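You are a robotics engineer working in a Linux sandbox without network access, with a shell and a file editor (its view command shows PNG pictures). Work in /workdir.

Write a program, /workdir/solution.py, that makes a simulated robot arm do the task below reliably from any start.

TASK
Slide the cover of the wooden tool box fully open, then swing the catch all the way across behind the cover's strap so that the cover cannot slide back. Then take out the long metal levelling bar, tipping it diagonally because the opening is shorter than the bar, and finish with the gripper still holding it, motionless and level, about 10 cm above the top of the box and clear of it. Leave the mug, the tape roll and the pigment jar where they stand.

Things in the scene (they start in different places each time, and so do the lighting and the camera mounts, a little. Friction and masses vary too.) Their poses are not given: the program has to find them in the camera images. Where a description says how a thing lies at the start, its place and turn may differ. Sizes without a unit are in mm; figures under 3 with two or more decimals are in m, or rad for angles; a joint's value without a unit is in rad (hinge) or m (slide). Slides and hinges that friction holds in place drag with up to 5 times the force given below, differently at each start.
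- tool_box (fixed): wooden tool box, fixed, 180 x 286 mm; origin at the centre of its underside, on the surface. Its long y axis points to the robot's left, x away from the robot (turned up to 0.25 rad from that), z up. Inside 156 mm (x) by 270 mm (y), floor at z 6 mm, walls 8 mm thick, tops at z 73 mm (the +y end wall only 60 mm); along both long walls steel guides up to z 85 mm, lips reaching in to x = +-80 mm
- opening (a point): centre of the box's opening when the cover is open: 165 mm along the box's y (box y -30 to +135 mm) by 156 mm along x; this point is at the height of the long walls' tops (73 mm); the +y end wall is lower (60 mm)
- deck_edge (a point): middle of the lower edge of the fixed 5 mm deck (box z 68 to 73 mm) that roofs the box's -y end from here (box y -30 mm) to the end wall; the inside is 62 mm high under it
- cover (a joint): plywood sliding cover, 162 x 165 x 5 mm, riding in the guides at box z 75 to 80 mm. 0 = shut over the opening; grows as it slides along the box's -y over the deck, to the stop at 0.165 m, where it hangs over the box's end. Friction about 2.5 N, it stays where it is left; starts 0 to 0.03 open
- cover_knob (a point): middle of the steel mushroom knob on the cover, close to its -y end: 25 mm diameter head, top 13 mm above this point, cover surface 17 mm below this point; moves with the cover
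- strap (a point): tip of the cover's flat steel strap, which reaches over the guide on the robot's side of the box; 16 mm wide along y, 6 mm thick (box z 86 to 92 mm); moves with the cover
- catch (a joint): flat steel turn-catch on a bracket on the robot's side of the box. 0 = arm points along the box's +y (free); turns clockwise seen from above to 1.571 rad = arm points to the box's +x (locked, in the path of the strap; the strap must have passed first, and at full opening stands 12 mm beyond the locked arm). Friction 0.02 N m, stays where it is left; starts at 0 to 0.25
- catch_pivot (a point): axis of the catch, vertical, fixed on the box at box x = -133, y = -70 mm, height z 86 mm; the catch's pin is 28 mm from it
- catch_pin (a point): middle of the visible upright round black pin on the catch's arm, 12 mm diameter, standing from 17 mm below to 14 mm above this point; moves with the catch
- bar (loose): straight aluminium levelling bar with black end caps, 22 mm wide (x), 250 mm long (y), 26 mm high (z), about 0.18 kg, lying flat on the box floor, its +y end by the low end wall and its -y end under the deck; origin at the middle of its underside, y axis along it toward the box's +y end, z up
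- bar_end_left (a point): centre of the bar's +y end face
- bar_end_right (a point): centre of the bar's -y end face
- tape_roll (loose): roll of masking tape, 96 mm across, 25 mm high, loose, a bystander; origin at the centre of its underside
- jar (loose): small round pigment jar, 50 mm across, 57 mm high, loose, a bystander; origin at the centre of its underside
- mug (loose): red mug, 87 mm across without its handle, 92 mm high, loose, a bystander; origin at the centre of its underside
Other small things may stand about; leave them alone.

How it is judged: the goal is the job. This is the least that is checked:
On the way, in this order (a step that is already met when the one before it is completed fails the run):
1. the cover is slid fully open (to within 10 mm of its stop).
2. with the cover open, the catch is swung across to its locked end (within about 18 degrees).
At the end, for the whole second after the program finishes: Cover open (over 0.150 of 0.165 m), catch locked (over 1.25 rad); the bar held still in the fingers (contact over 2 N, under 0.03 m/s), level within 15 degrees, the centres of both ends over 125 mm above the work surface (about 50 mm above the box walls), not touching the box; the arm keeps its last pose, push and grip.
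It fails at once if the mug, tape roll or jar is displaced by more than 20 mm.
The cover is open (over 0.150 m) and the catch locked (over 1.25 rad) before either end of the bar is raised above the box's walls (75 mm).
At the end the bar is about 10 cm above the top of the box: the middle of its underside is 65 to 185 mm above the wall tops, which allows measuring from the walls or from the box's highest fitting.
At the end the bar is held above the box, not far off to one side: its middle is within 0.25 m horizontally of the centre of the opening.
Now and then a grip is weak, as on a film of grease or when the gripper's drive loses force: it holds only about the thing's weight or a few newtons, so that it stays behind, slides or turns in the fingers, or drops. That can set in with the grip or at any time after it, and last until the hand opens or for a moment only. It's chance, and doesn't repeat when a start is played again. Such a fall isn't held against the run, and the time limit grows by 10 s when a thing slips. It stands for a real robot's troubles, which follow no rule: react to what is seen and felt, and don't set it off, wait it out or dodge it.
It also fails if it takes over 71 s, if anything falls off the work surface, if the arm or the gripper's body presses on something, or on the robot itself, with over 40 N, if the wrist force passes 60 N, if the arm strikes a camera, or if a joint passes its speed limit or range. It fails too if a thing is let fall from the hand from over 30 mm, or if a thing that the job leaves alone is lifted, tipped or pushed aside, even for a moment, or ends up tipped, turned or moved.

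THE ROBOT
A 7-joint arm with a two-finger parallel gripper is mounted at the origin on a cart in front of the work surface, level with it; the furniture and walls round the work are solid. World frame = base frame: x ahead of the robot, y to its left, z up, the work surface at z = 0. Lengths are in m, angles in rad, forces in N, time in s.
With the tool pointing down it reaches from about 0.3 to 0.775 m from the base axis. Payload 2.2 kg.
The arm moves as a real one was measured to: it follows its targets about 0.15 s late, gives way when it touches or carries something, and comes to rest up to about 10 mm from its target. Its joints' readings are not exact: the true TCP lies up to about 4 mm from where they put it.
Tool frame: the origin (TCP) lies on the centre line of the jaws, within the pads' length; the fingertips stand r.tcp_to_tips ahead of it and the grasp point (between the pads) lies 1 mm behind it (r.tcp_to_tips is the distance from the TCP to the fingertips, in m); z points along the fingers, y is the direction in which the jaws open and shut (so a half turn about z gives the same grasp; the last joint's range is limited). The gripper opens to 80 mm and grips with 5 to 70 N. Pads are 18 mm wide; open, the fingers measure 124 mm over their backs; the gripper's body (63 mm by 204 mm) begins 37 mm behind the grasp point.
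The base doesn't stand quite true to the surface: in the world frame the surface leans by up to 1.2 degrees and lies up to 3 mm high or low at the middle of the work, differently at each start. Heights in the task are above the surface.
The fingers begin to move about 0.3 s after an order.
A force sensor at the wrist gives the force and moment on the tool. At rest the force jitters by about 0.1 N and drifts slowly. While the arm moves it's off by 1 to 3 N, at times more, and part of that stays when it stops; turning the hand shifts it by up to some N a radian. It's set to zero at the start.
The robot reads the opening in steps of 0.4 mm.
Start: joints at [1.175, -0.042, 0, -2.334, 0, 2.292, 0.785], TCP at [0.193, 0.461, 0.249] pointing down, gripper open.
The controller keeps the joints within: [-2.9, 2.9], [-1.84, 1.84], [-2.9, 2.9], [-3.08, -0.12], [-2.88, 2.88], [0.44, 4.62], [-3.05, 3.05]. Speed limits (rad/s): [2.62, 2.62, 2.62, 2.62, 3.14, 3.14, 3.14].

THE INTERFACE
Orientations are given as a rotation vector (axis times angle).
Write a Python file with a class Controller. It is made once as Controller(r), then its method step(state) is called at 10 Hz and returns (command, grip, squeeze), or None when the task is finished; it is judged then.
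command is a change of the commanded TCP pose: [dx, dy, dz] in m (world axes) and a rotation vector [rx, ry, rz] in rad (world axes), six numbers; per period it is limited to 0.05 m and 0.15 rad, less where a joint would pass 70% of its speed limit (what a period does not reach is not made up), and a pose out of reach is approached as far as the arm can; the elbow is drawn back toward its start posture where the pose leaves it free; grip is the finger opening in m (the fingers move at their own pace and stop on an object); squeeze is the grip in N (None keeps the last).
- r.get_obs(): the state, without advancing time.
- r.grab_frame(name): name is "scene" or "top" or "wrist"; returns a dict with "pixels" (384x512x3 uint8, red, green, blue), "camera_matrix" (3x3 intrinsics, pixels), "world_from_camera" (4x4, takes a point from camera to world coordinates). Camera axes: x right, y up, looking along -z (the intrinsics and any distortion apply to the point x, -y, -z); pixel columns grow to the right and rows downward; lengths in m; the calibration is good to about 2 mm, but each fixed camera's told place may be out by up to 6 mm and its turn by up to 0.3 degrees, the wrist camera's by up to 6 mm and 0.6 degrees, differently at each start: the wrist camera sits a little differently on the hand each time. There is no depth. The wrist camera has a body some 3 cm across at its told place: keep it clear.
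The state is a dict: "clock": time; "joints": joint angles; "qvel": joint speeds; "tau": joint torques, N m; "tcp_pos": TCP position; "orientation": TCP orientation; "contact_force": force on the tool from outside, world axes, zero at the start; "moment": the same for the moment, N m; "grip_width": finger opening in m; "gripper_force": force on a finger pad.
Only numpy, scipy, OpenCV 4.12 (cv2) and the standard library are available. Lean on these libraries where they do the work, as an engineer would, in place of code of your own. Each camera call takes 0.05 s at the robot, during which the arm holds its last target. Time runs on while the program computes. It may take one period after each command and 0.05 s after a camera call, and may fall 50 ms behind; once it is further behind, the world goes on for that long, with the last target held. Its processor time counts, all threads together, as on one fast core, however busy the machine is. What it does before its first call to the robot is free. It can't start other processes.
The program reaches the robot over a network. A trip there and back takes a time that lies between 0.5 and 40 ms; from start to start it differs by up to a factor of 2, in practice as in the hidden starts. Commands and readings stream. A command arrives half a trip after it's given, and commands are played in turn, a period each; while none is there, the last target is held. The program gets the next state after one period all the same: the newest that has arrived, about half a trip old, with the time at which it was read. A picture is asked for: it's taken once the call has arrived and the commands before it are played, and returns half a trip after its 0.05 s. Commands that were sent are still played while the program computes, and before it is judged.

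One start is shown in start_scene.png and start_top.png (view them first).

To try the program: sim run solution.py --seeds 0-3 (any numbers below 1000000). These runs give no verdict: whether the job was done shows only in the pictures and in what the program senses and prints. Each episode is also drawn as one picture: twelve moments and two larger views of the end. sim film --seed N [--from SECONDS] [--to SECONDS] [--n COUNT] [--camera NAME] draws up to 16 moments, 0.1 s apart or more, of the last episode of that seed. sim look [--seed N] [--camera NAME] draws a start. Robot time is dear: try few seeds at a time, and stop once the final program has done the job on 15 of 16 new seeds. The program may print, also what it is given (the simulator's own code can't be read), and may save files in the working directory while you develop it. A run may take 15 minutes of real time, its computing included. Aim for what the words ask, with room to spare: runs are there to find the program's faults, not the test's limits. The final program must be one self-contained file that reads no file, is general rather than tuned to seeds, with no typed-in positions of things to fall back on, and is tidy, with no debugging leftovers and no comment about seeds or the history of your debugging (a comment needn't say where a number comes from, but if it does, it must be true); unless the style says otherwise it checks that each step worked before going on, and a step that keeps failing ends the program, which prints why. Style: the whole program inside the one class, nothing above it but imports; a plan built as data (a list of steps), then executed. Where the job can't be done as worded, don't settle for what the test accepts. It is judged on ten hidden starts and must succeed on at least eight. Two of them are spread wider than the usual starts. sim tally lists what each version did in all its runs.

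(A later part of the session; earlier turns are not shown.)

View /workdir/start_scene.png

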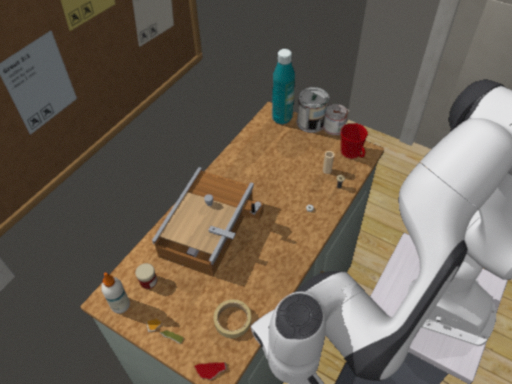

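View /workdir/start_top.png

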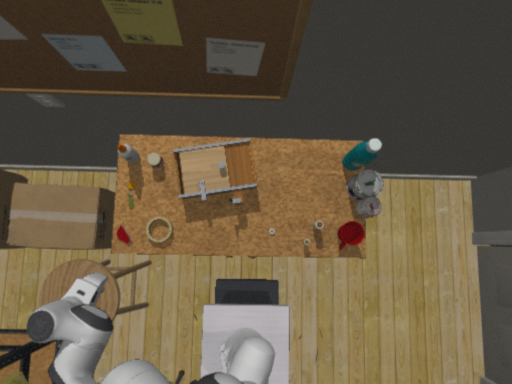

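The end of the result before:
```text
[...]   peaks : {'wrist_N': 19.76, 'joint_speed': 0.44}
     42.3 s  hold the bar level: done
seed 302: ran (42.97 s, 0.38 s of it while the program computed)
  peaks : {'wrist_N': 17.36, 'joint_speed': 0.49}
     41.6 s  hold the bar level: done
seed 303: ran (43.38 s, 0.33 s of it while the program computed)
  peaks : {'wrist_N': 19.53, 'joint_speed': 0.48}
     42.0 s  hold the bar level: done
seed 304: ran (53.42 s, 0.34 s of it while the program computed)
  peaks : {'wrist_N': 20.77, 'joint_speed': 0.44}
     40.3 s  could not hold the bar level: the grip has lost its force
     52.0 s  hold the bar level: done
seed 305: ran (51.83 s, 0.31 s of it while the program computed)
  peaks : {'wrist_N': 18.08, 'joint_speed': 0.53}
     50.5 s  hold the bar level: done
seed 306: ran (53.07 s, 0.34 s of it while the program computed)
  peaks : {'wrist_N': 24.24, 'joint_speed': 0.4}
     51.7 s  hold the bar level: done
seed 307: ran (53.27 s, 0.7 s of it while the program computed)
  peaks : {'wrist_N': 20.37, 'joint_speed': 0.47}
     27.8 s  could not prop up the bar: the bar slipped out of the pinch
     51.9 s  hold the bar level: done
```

```bash
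cd /workdir; sim run solution.py --seeds 308-315 > r3.txt; grep -E "^seed [0-9]+:|peaks|could not|giving|level: done|Error" r3.txt | sed 's/(forces.*limit)//'; python3 - <<'E'
import cv2,numpy as np,re
for r,o in(('r2.txt','a.png'),('r3.txt','b.png')):
    I=[]
    for p in re.findall(r'picture: (\S+)',open(r).read()):
        m=cv2.imread(p);a=np.hstack([m[:225,20:260],m[450:675,920:1160],cv2.resize(m[675:,:600],(240,225)),m[790:1015,800:1100]]);I.append(a)
    cv2.imwrite(o,np.vstack([np.hstack(I[i:i+2]) for i in range(0,8,2)]))
E
```

View /workdir/a.png

View /workdir/b.png

```text
seed 308: ran (61.68 s, 0.68 s of it while the program computed)
  peaks : {'wrist_N': 19.0, 'joint_speed': 0.5}
     27.7 s  could not prop up the bar: the bar slipped out of the pinch
     47.6 s  could not grip the bar: the grip has lost its force
     60.3 s  hold the bar level: done
seed 309: ran (43.33 s, 0.36 s of it while the program computed)
  peaks : {'wrist_N': 19.88, 'joint_speed': 0.4}
     42.0 s  hold the bar level: done
seed 310: ran (51.65 s, 0.36 s of it while the program computed)
  peaks : {'wrist_N': 18.5, 'joint_speed': 0.5}
     37.6 s  could not grip the bar: the grip has lost its force
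     50.3 s  hold the bar level: done
seed 311: ran (53.7 s, 0.65 s of it while the program computed)
  peaks : {'wrist_N': 22.73, 'joint_speed': 0.43}
     28.4 s  could not prop up the bar: the bar slipped out of the pinch
     52.3 s  hold the bar level: done
seed 312: ran (43.08 s, 0.33 s of it while the program computed)
  peaks : {'wrist_N': 18.64, 'joint_speed': 0.5}
     41.7 s  hold the bar level: done
seed 313: ran (43.43 s, 0.33 s of it while the program computed)
  peaks : {'wrist_N': 18.89, 'joint_speed': 0.49}
     42.0 s  hold the bar level: done
seed 314: ran (43.43 s, 0.35 s of it while the program computed)
  peaks : {'wrist_N': 19.59, 'joint_speed': 0.46}
     42.0 s  hold the bar level: done
seed 315: ran (43.81 s, 0.38 s of it while the program computed)
  peaks : {'wrist_N': 19.34, 'joint_speed': 0.52}
     42.4 s  hold the bar level: done
```

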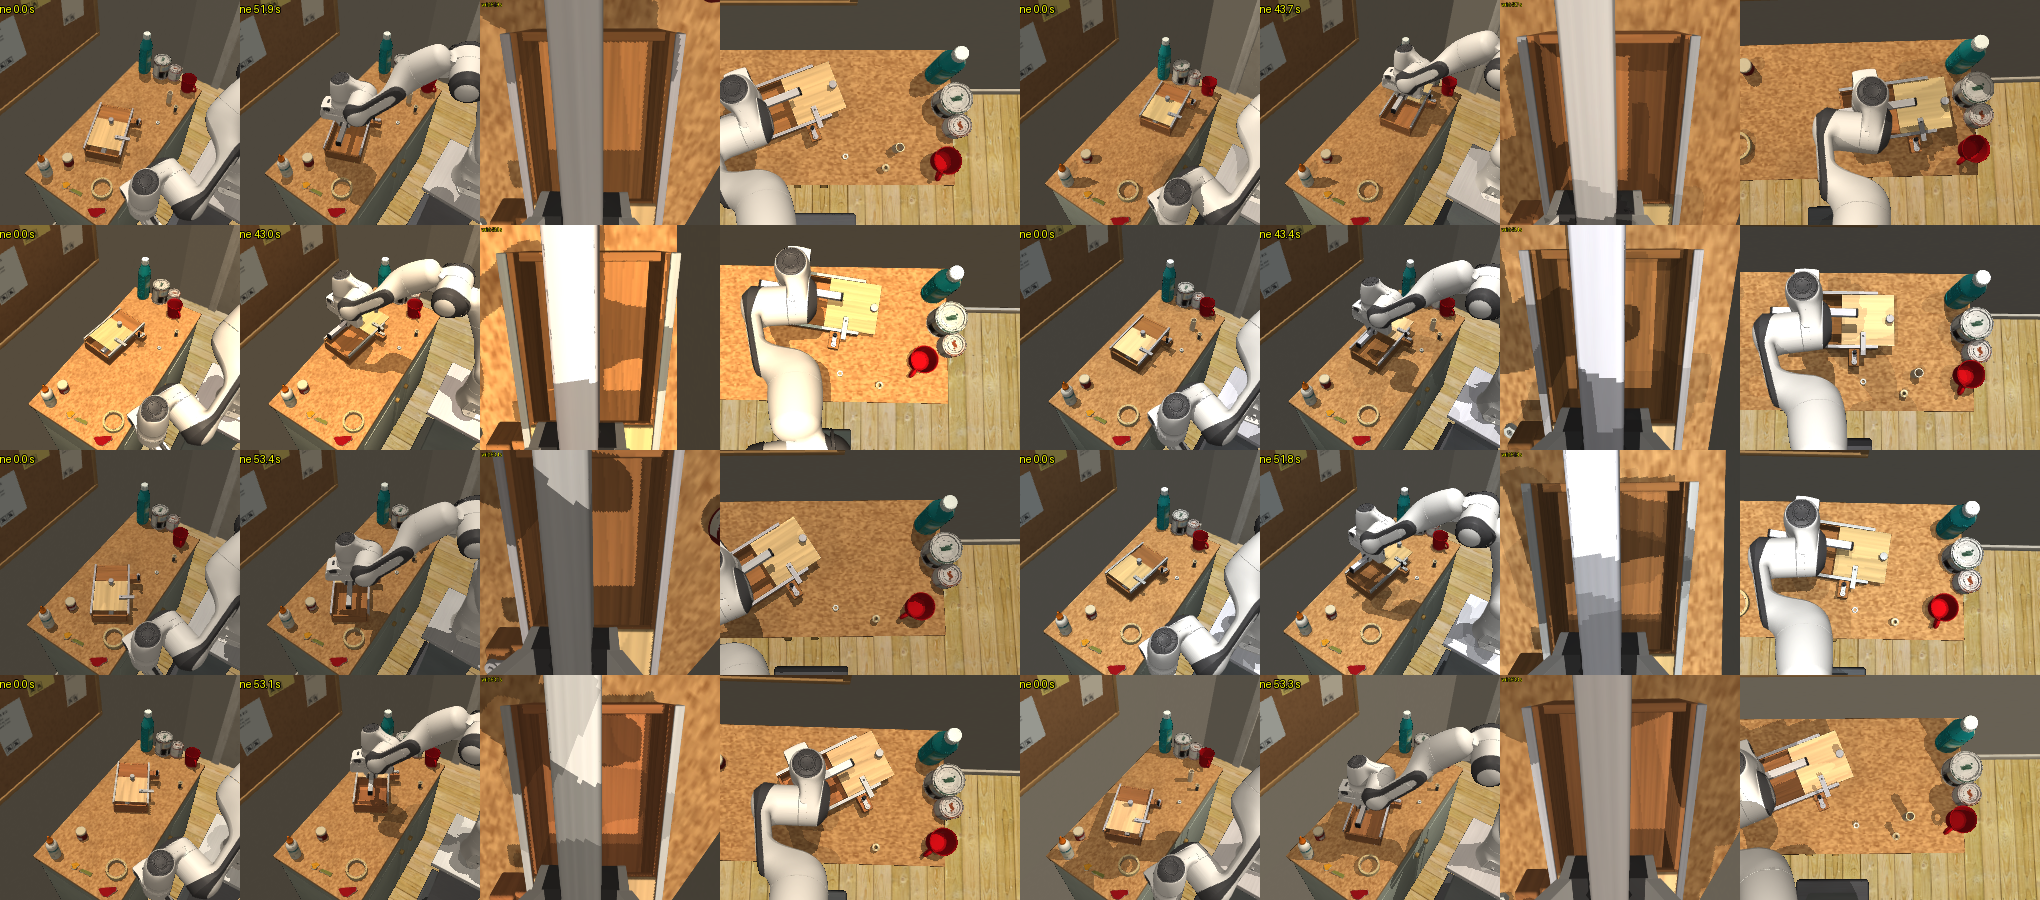

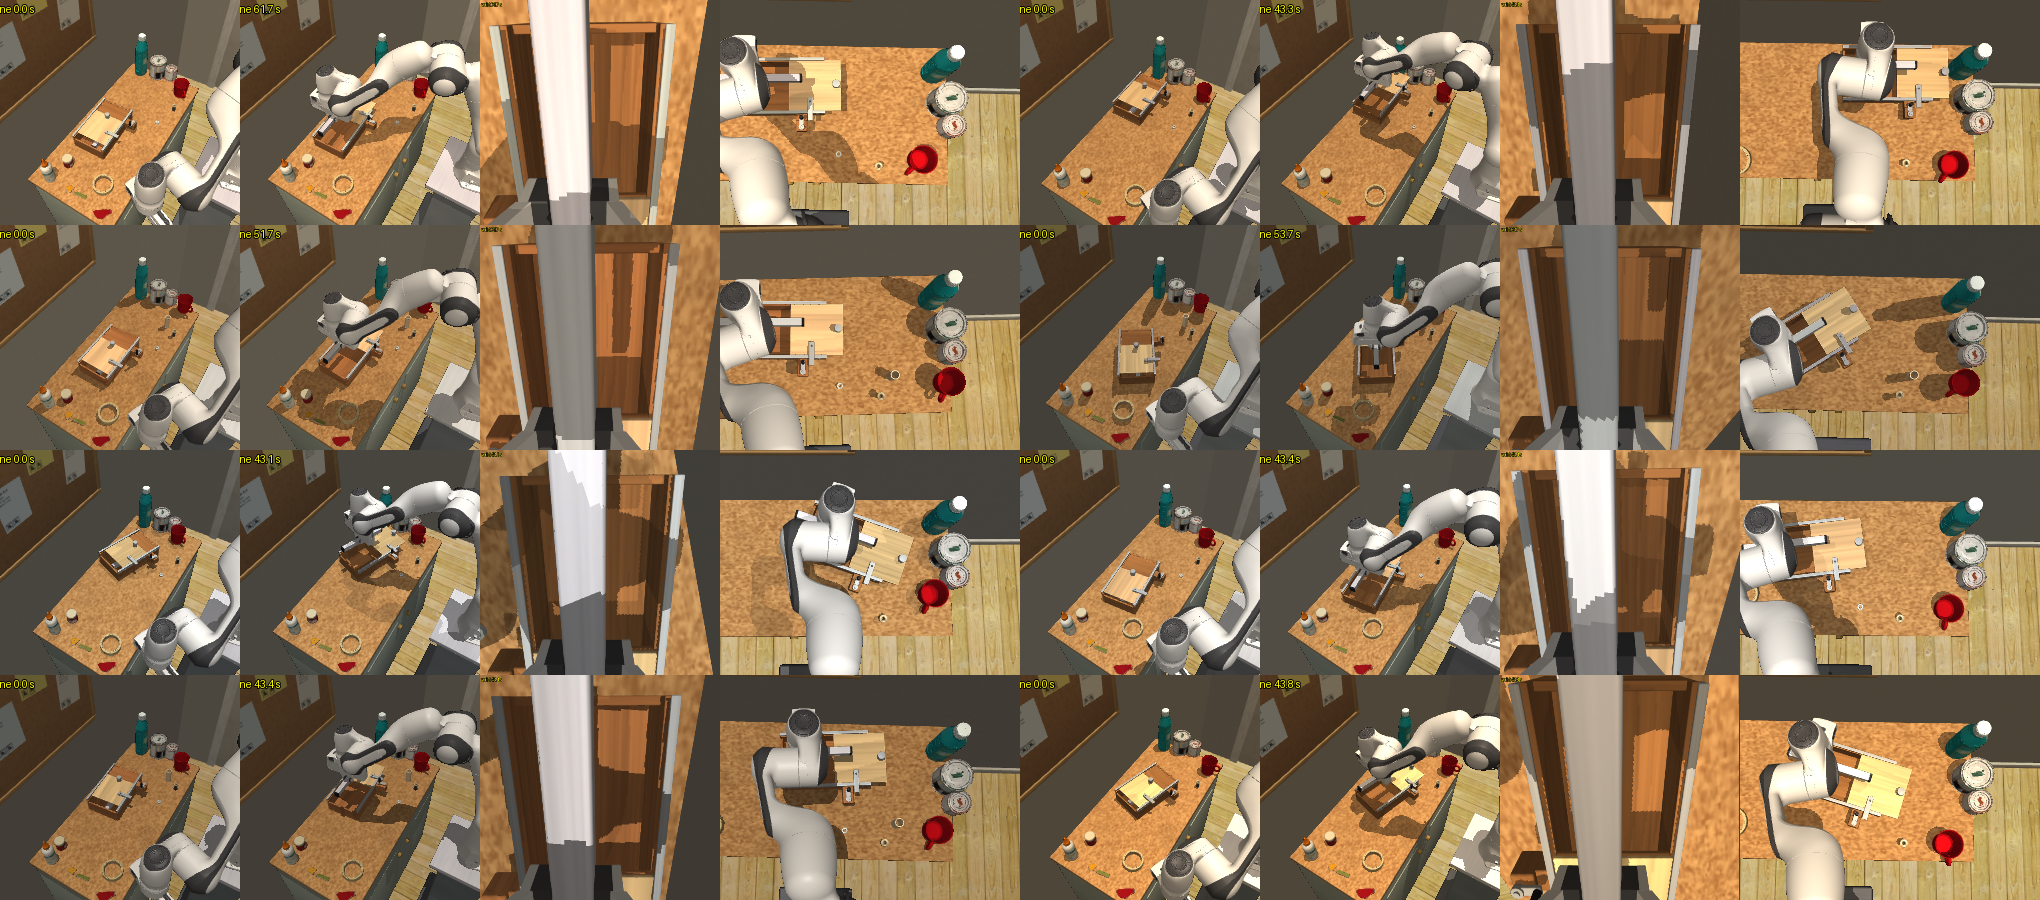

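```bash
cd /workdir; g(){ cp $(sim film --seed $1 --from $2 --to $3 --n $4 --camera $5|cut -d' ' -f2) d/g$1.png; }; g 307 26.7 28.1 8 wrist; g 308 26.6 28 8 wrist; g 311 27.3 28.7 8 wrist; g 301 0 24 4 top; g 309 0 24 4 top; python3 -c "
import cv2,numpy as np
I=[cv2.imread(f'd/g{s}.png') for s in (307,308,311,301,309)];cv2.imwrite('a.png',np.vstack(I[:3]));cv2.imwrite('b.png',cv2.resize(np.vstack(I[3:]),None,fx=1.65,fy=1.65,interpolation=2))"; sim tally | tail -8; md5sum solution.py; grep -n "print\|seed\|open(" solution.py
```

View /workdir/a.png

View /workdir/b.png

```text
version 12, dev.py: 4 runs, on seeds 100-103; peak wrist force 21 N, highest fall 0 mm, largest shift of a thing to be left alone 0 mm
version 13, dev.py: 1 runs, on seeds 7; peak wrist force 19 N, highest fall 10 mm, largest shift of a thing to be left alone 0 mm
version 14, dev.py: 1 runs, on seeds 23; peak wrist force 19 N, highest fall 0 mm, largest shift of a thing to be left alone 0 mm
version 15, dev.py: 1 runs, on seeds 7; peak wrist force 20 N, highest fall 0 mm, largest shift of a thing to be left alone 0 mm
version 16, dev.py: 2 runs, on seeds 25,205; peak wrist force 18 N, highest fall 0 mm, largest shift of a thing to be left alone 0 mm
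version 17, solution.py: 8 runs, on seeds 200-207; peak wrist force 22 N, highest fall 0 mm, largest shift of a thing to be left alone 0 mm
version 18, dev.py: 1 runs, on seeds 205; peak wrist force 18 N, highest fall 0 mm, largest shift of a thing to be left alone 0 mm
version 19, solution.py as it stands: 16 runs, on seeds 300-315; peak wrist force 24 N, highest fall 0 mm, largest shift of a thing to be left alone 0 mm
5963ab9733bcb92e50419a34777f9b28  solution.py
120:        print(f"{self.state['clock']:5.1f} s  {text}")
```

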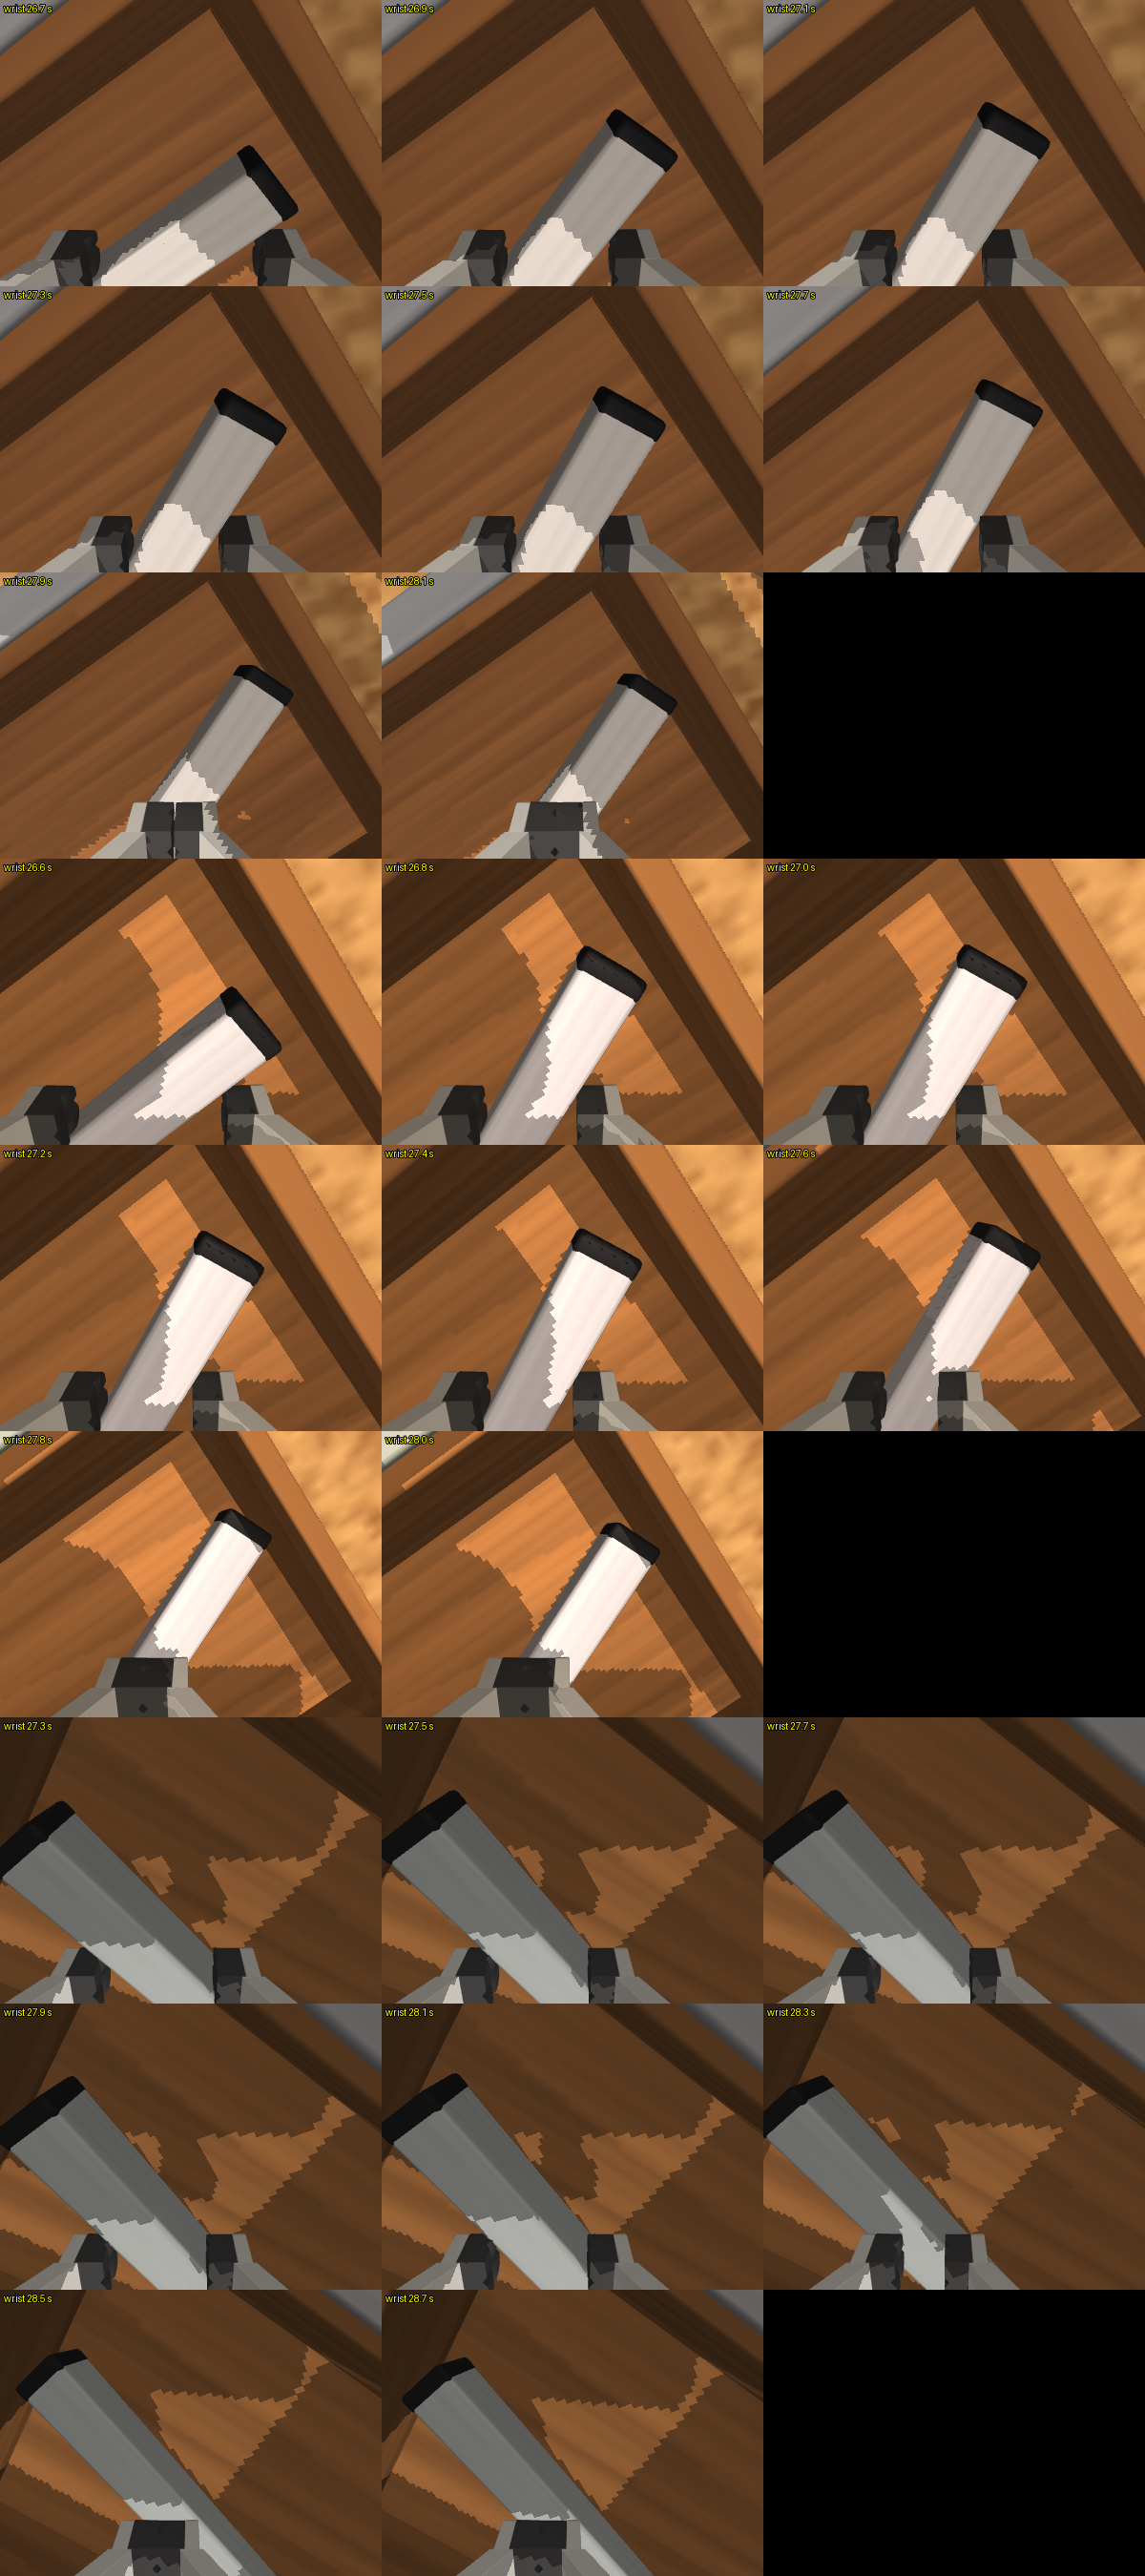

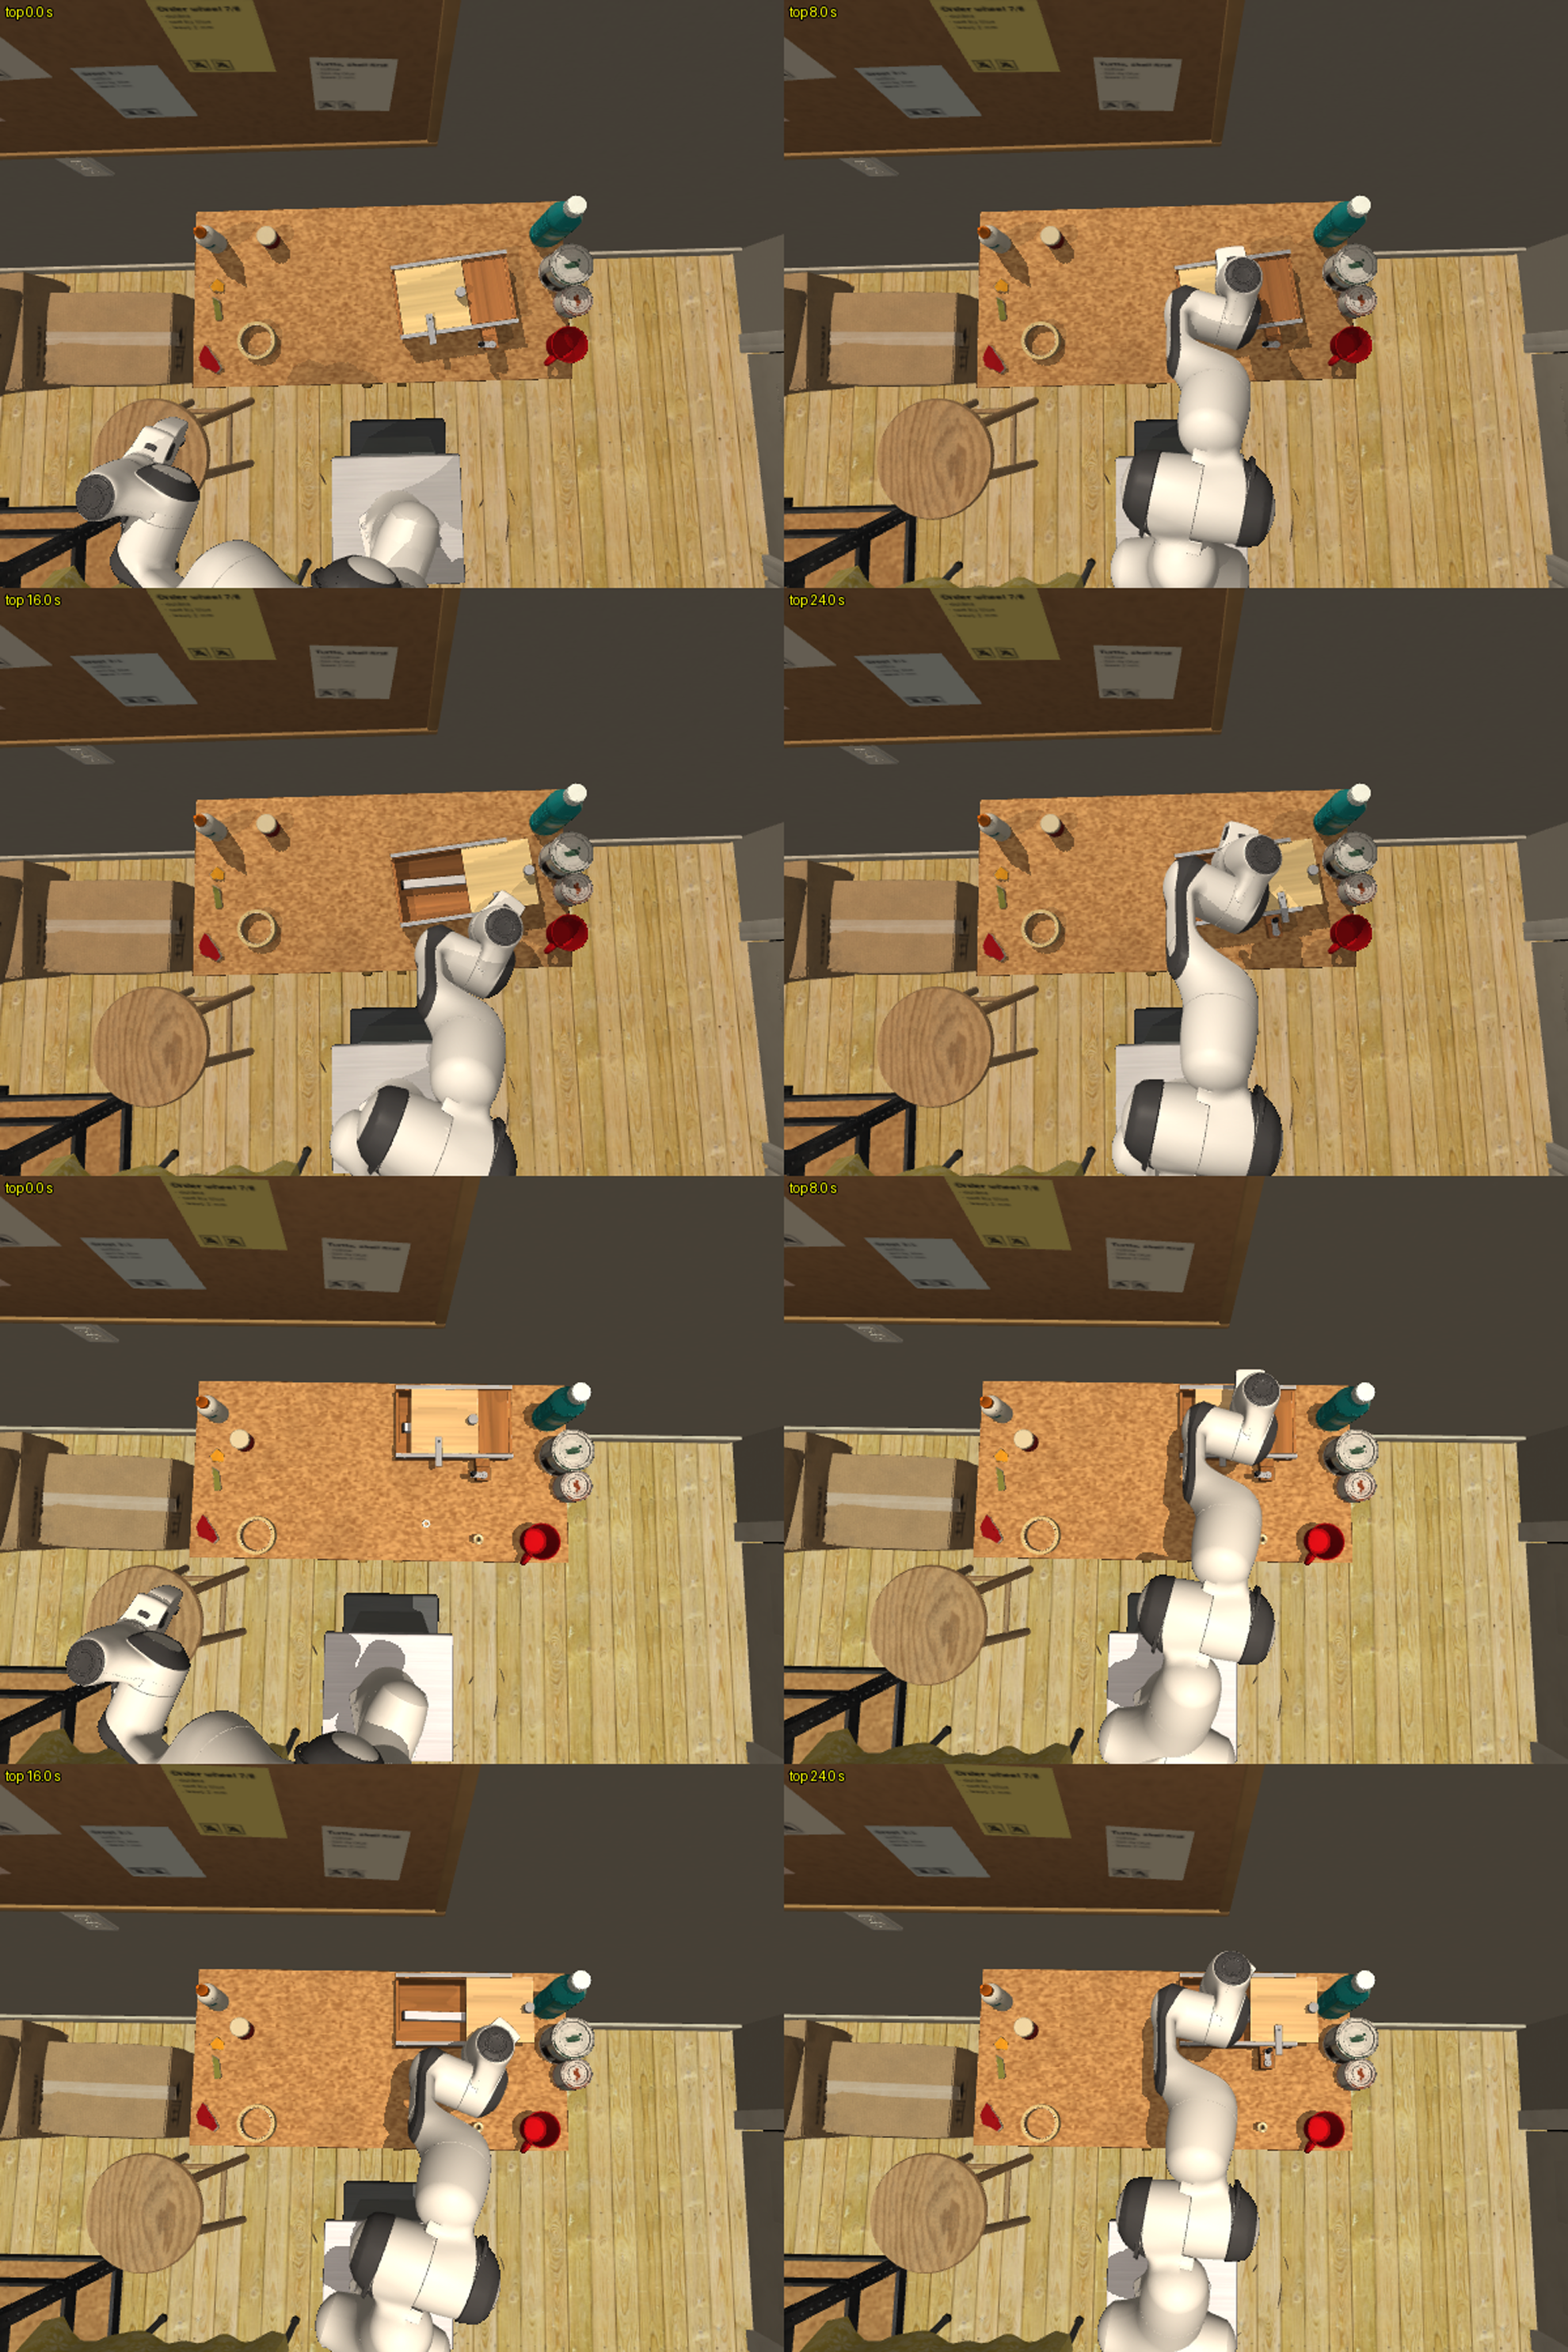

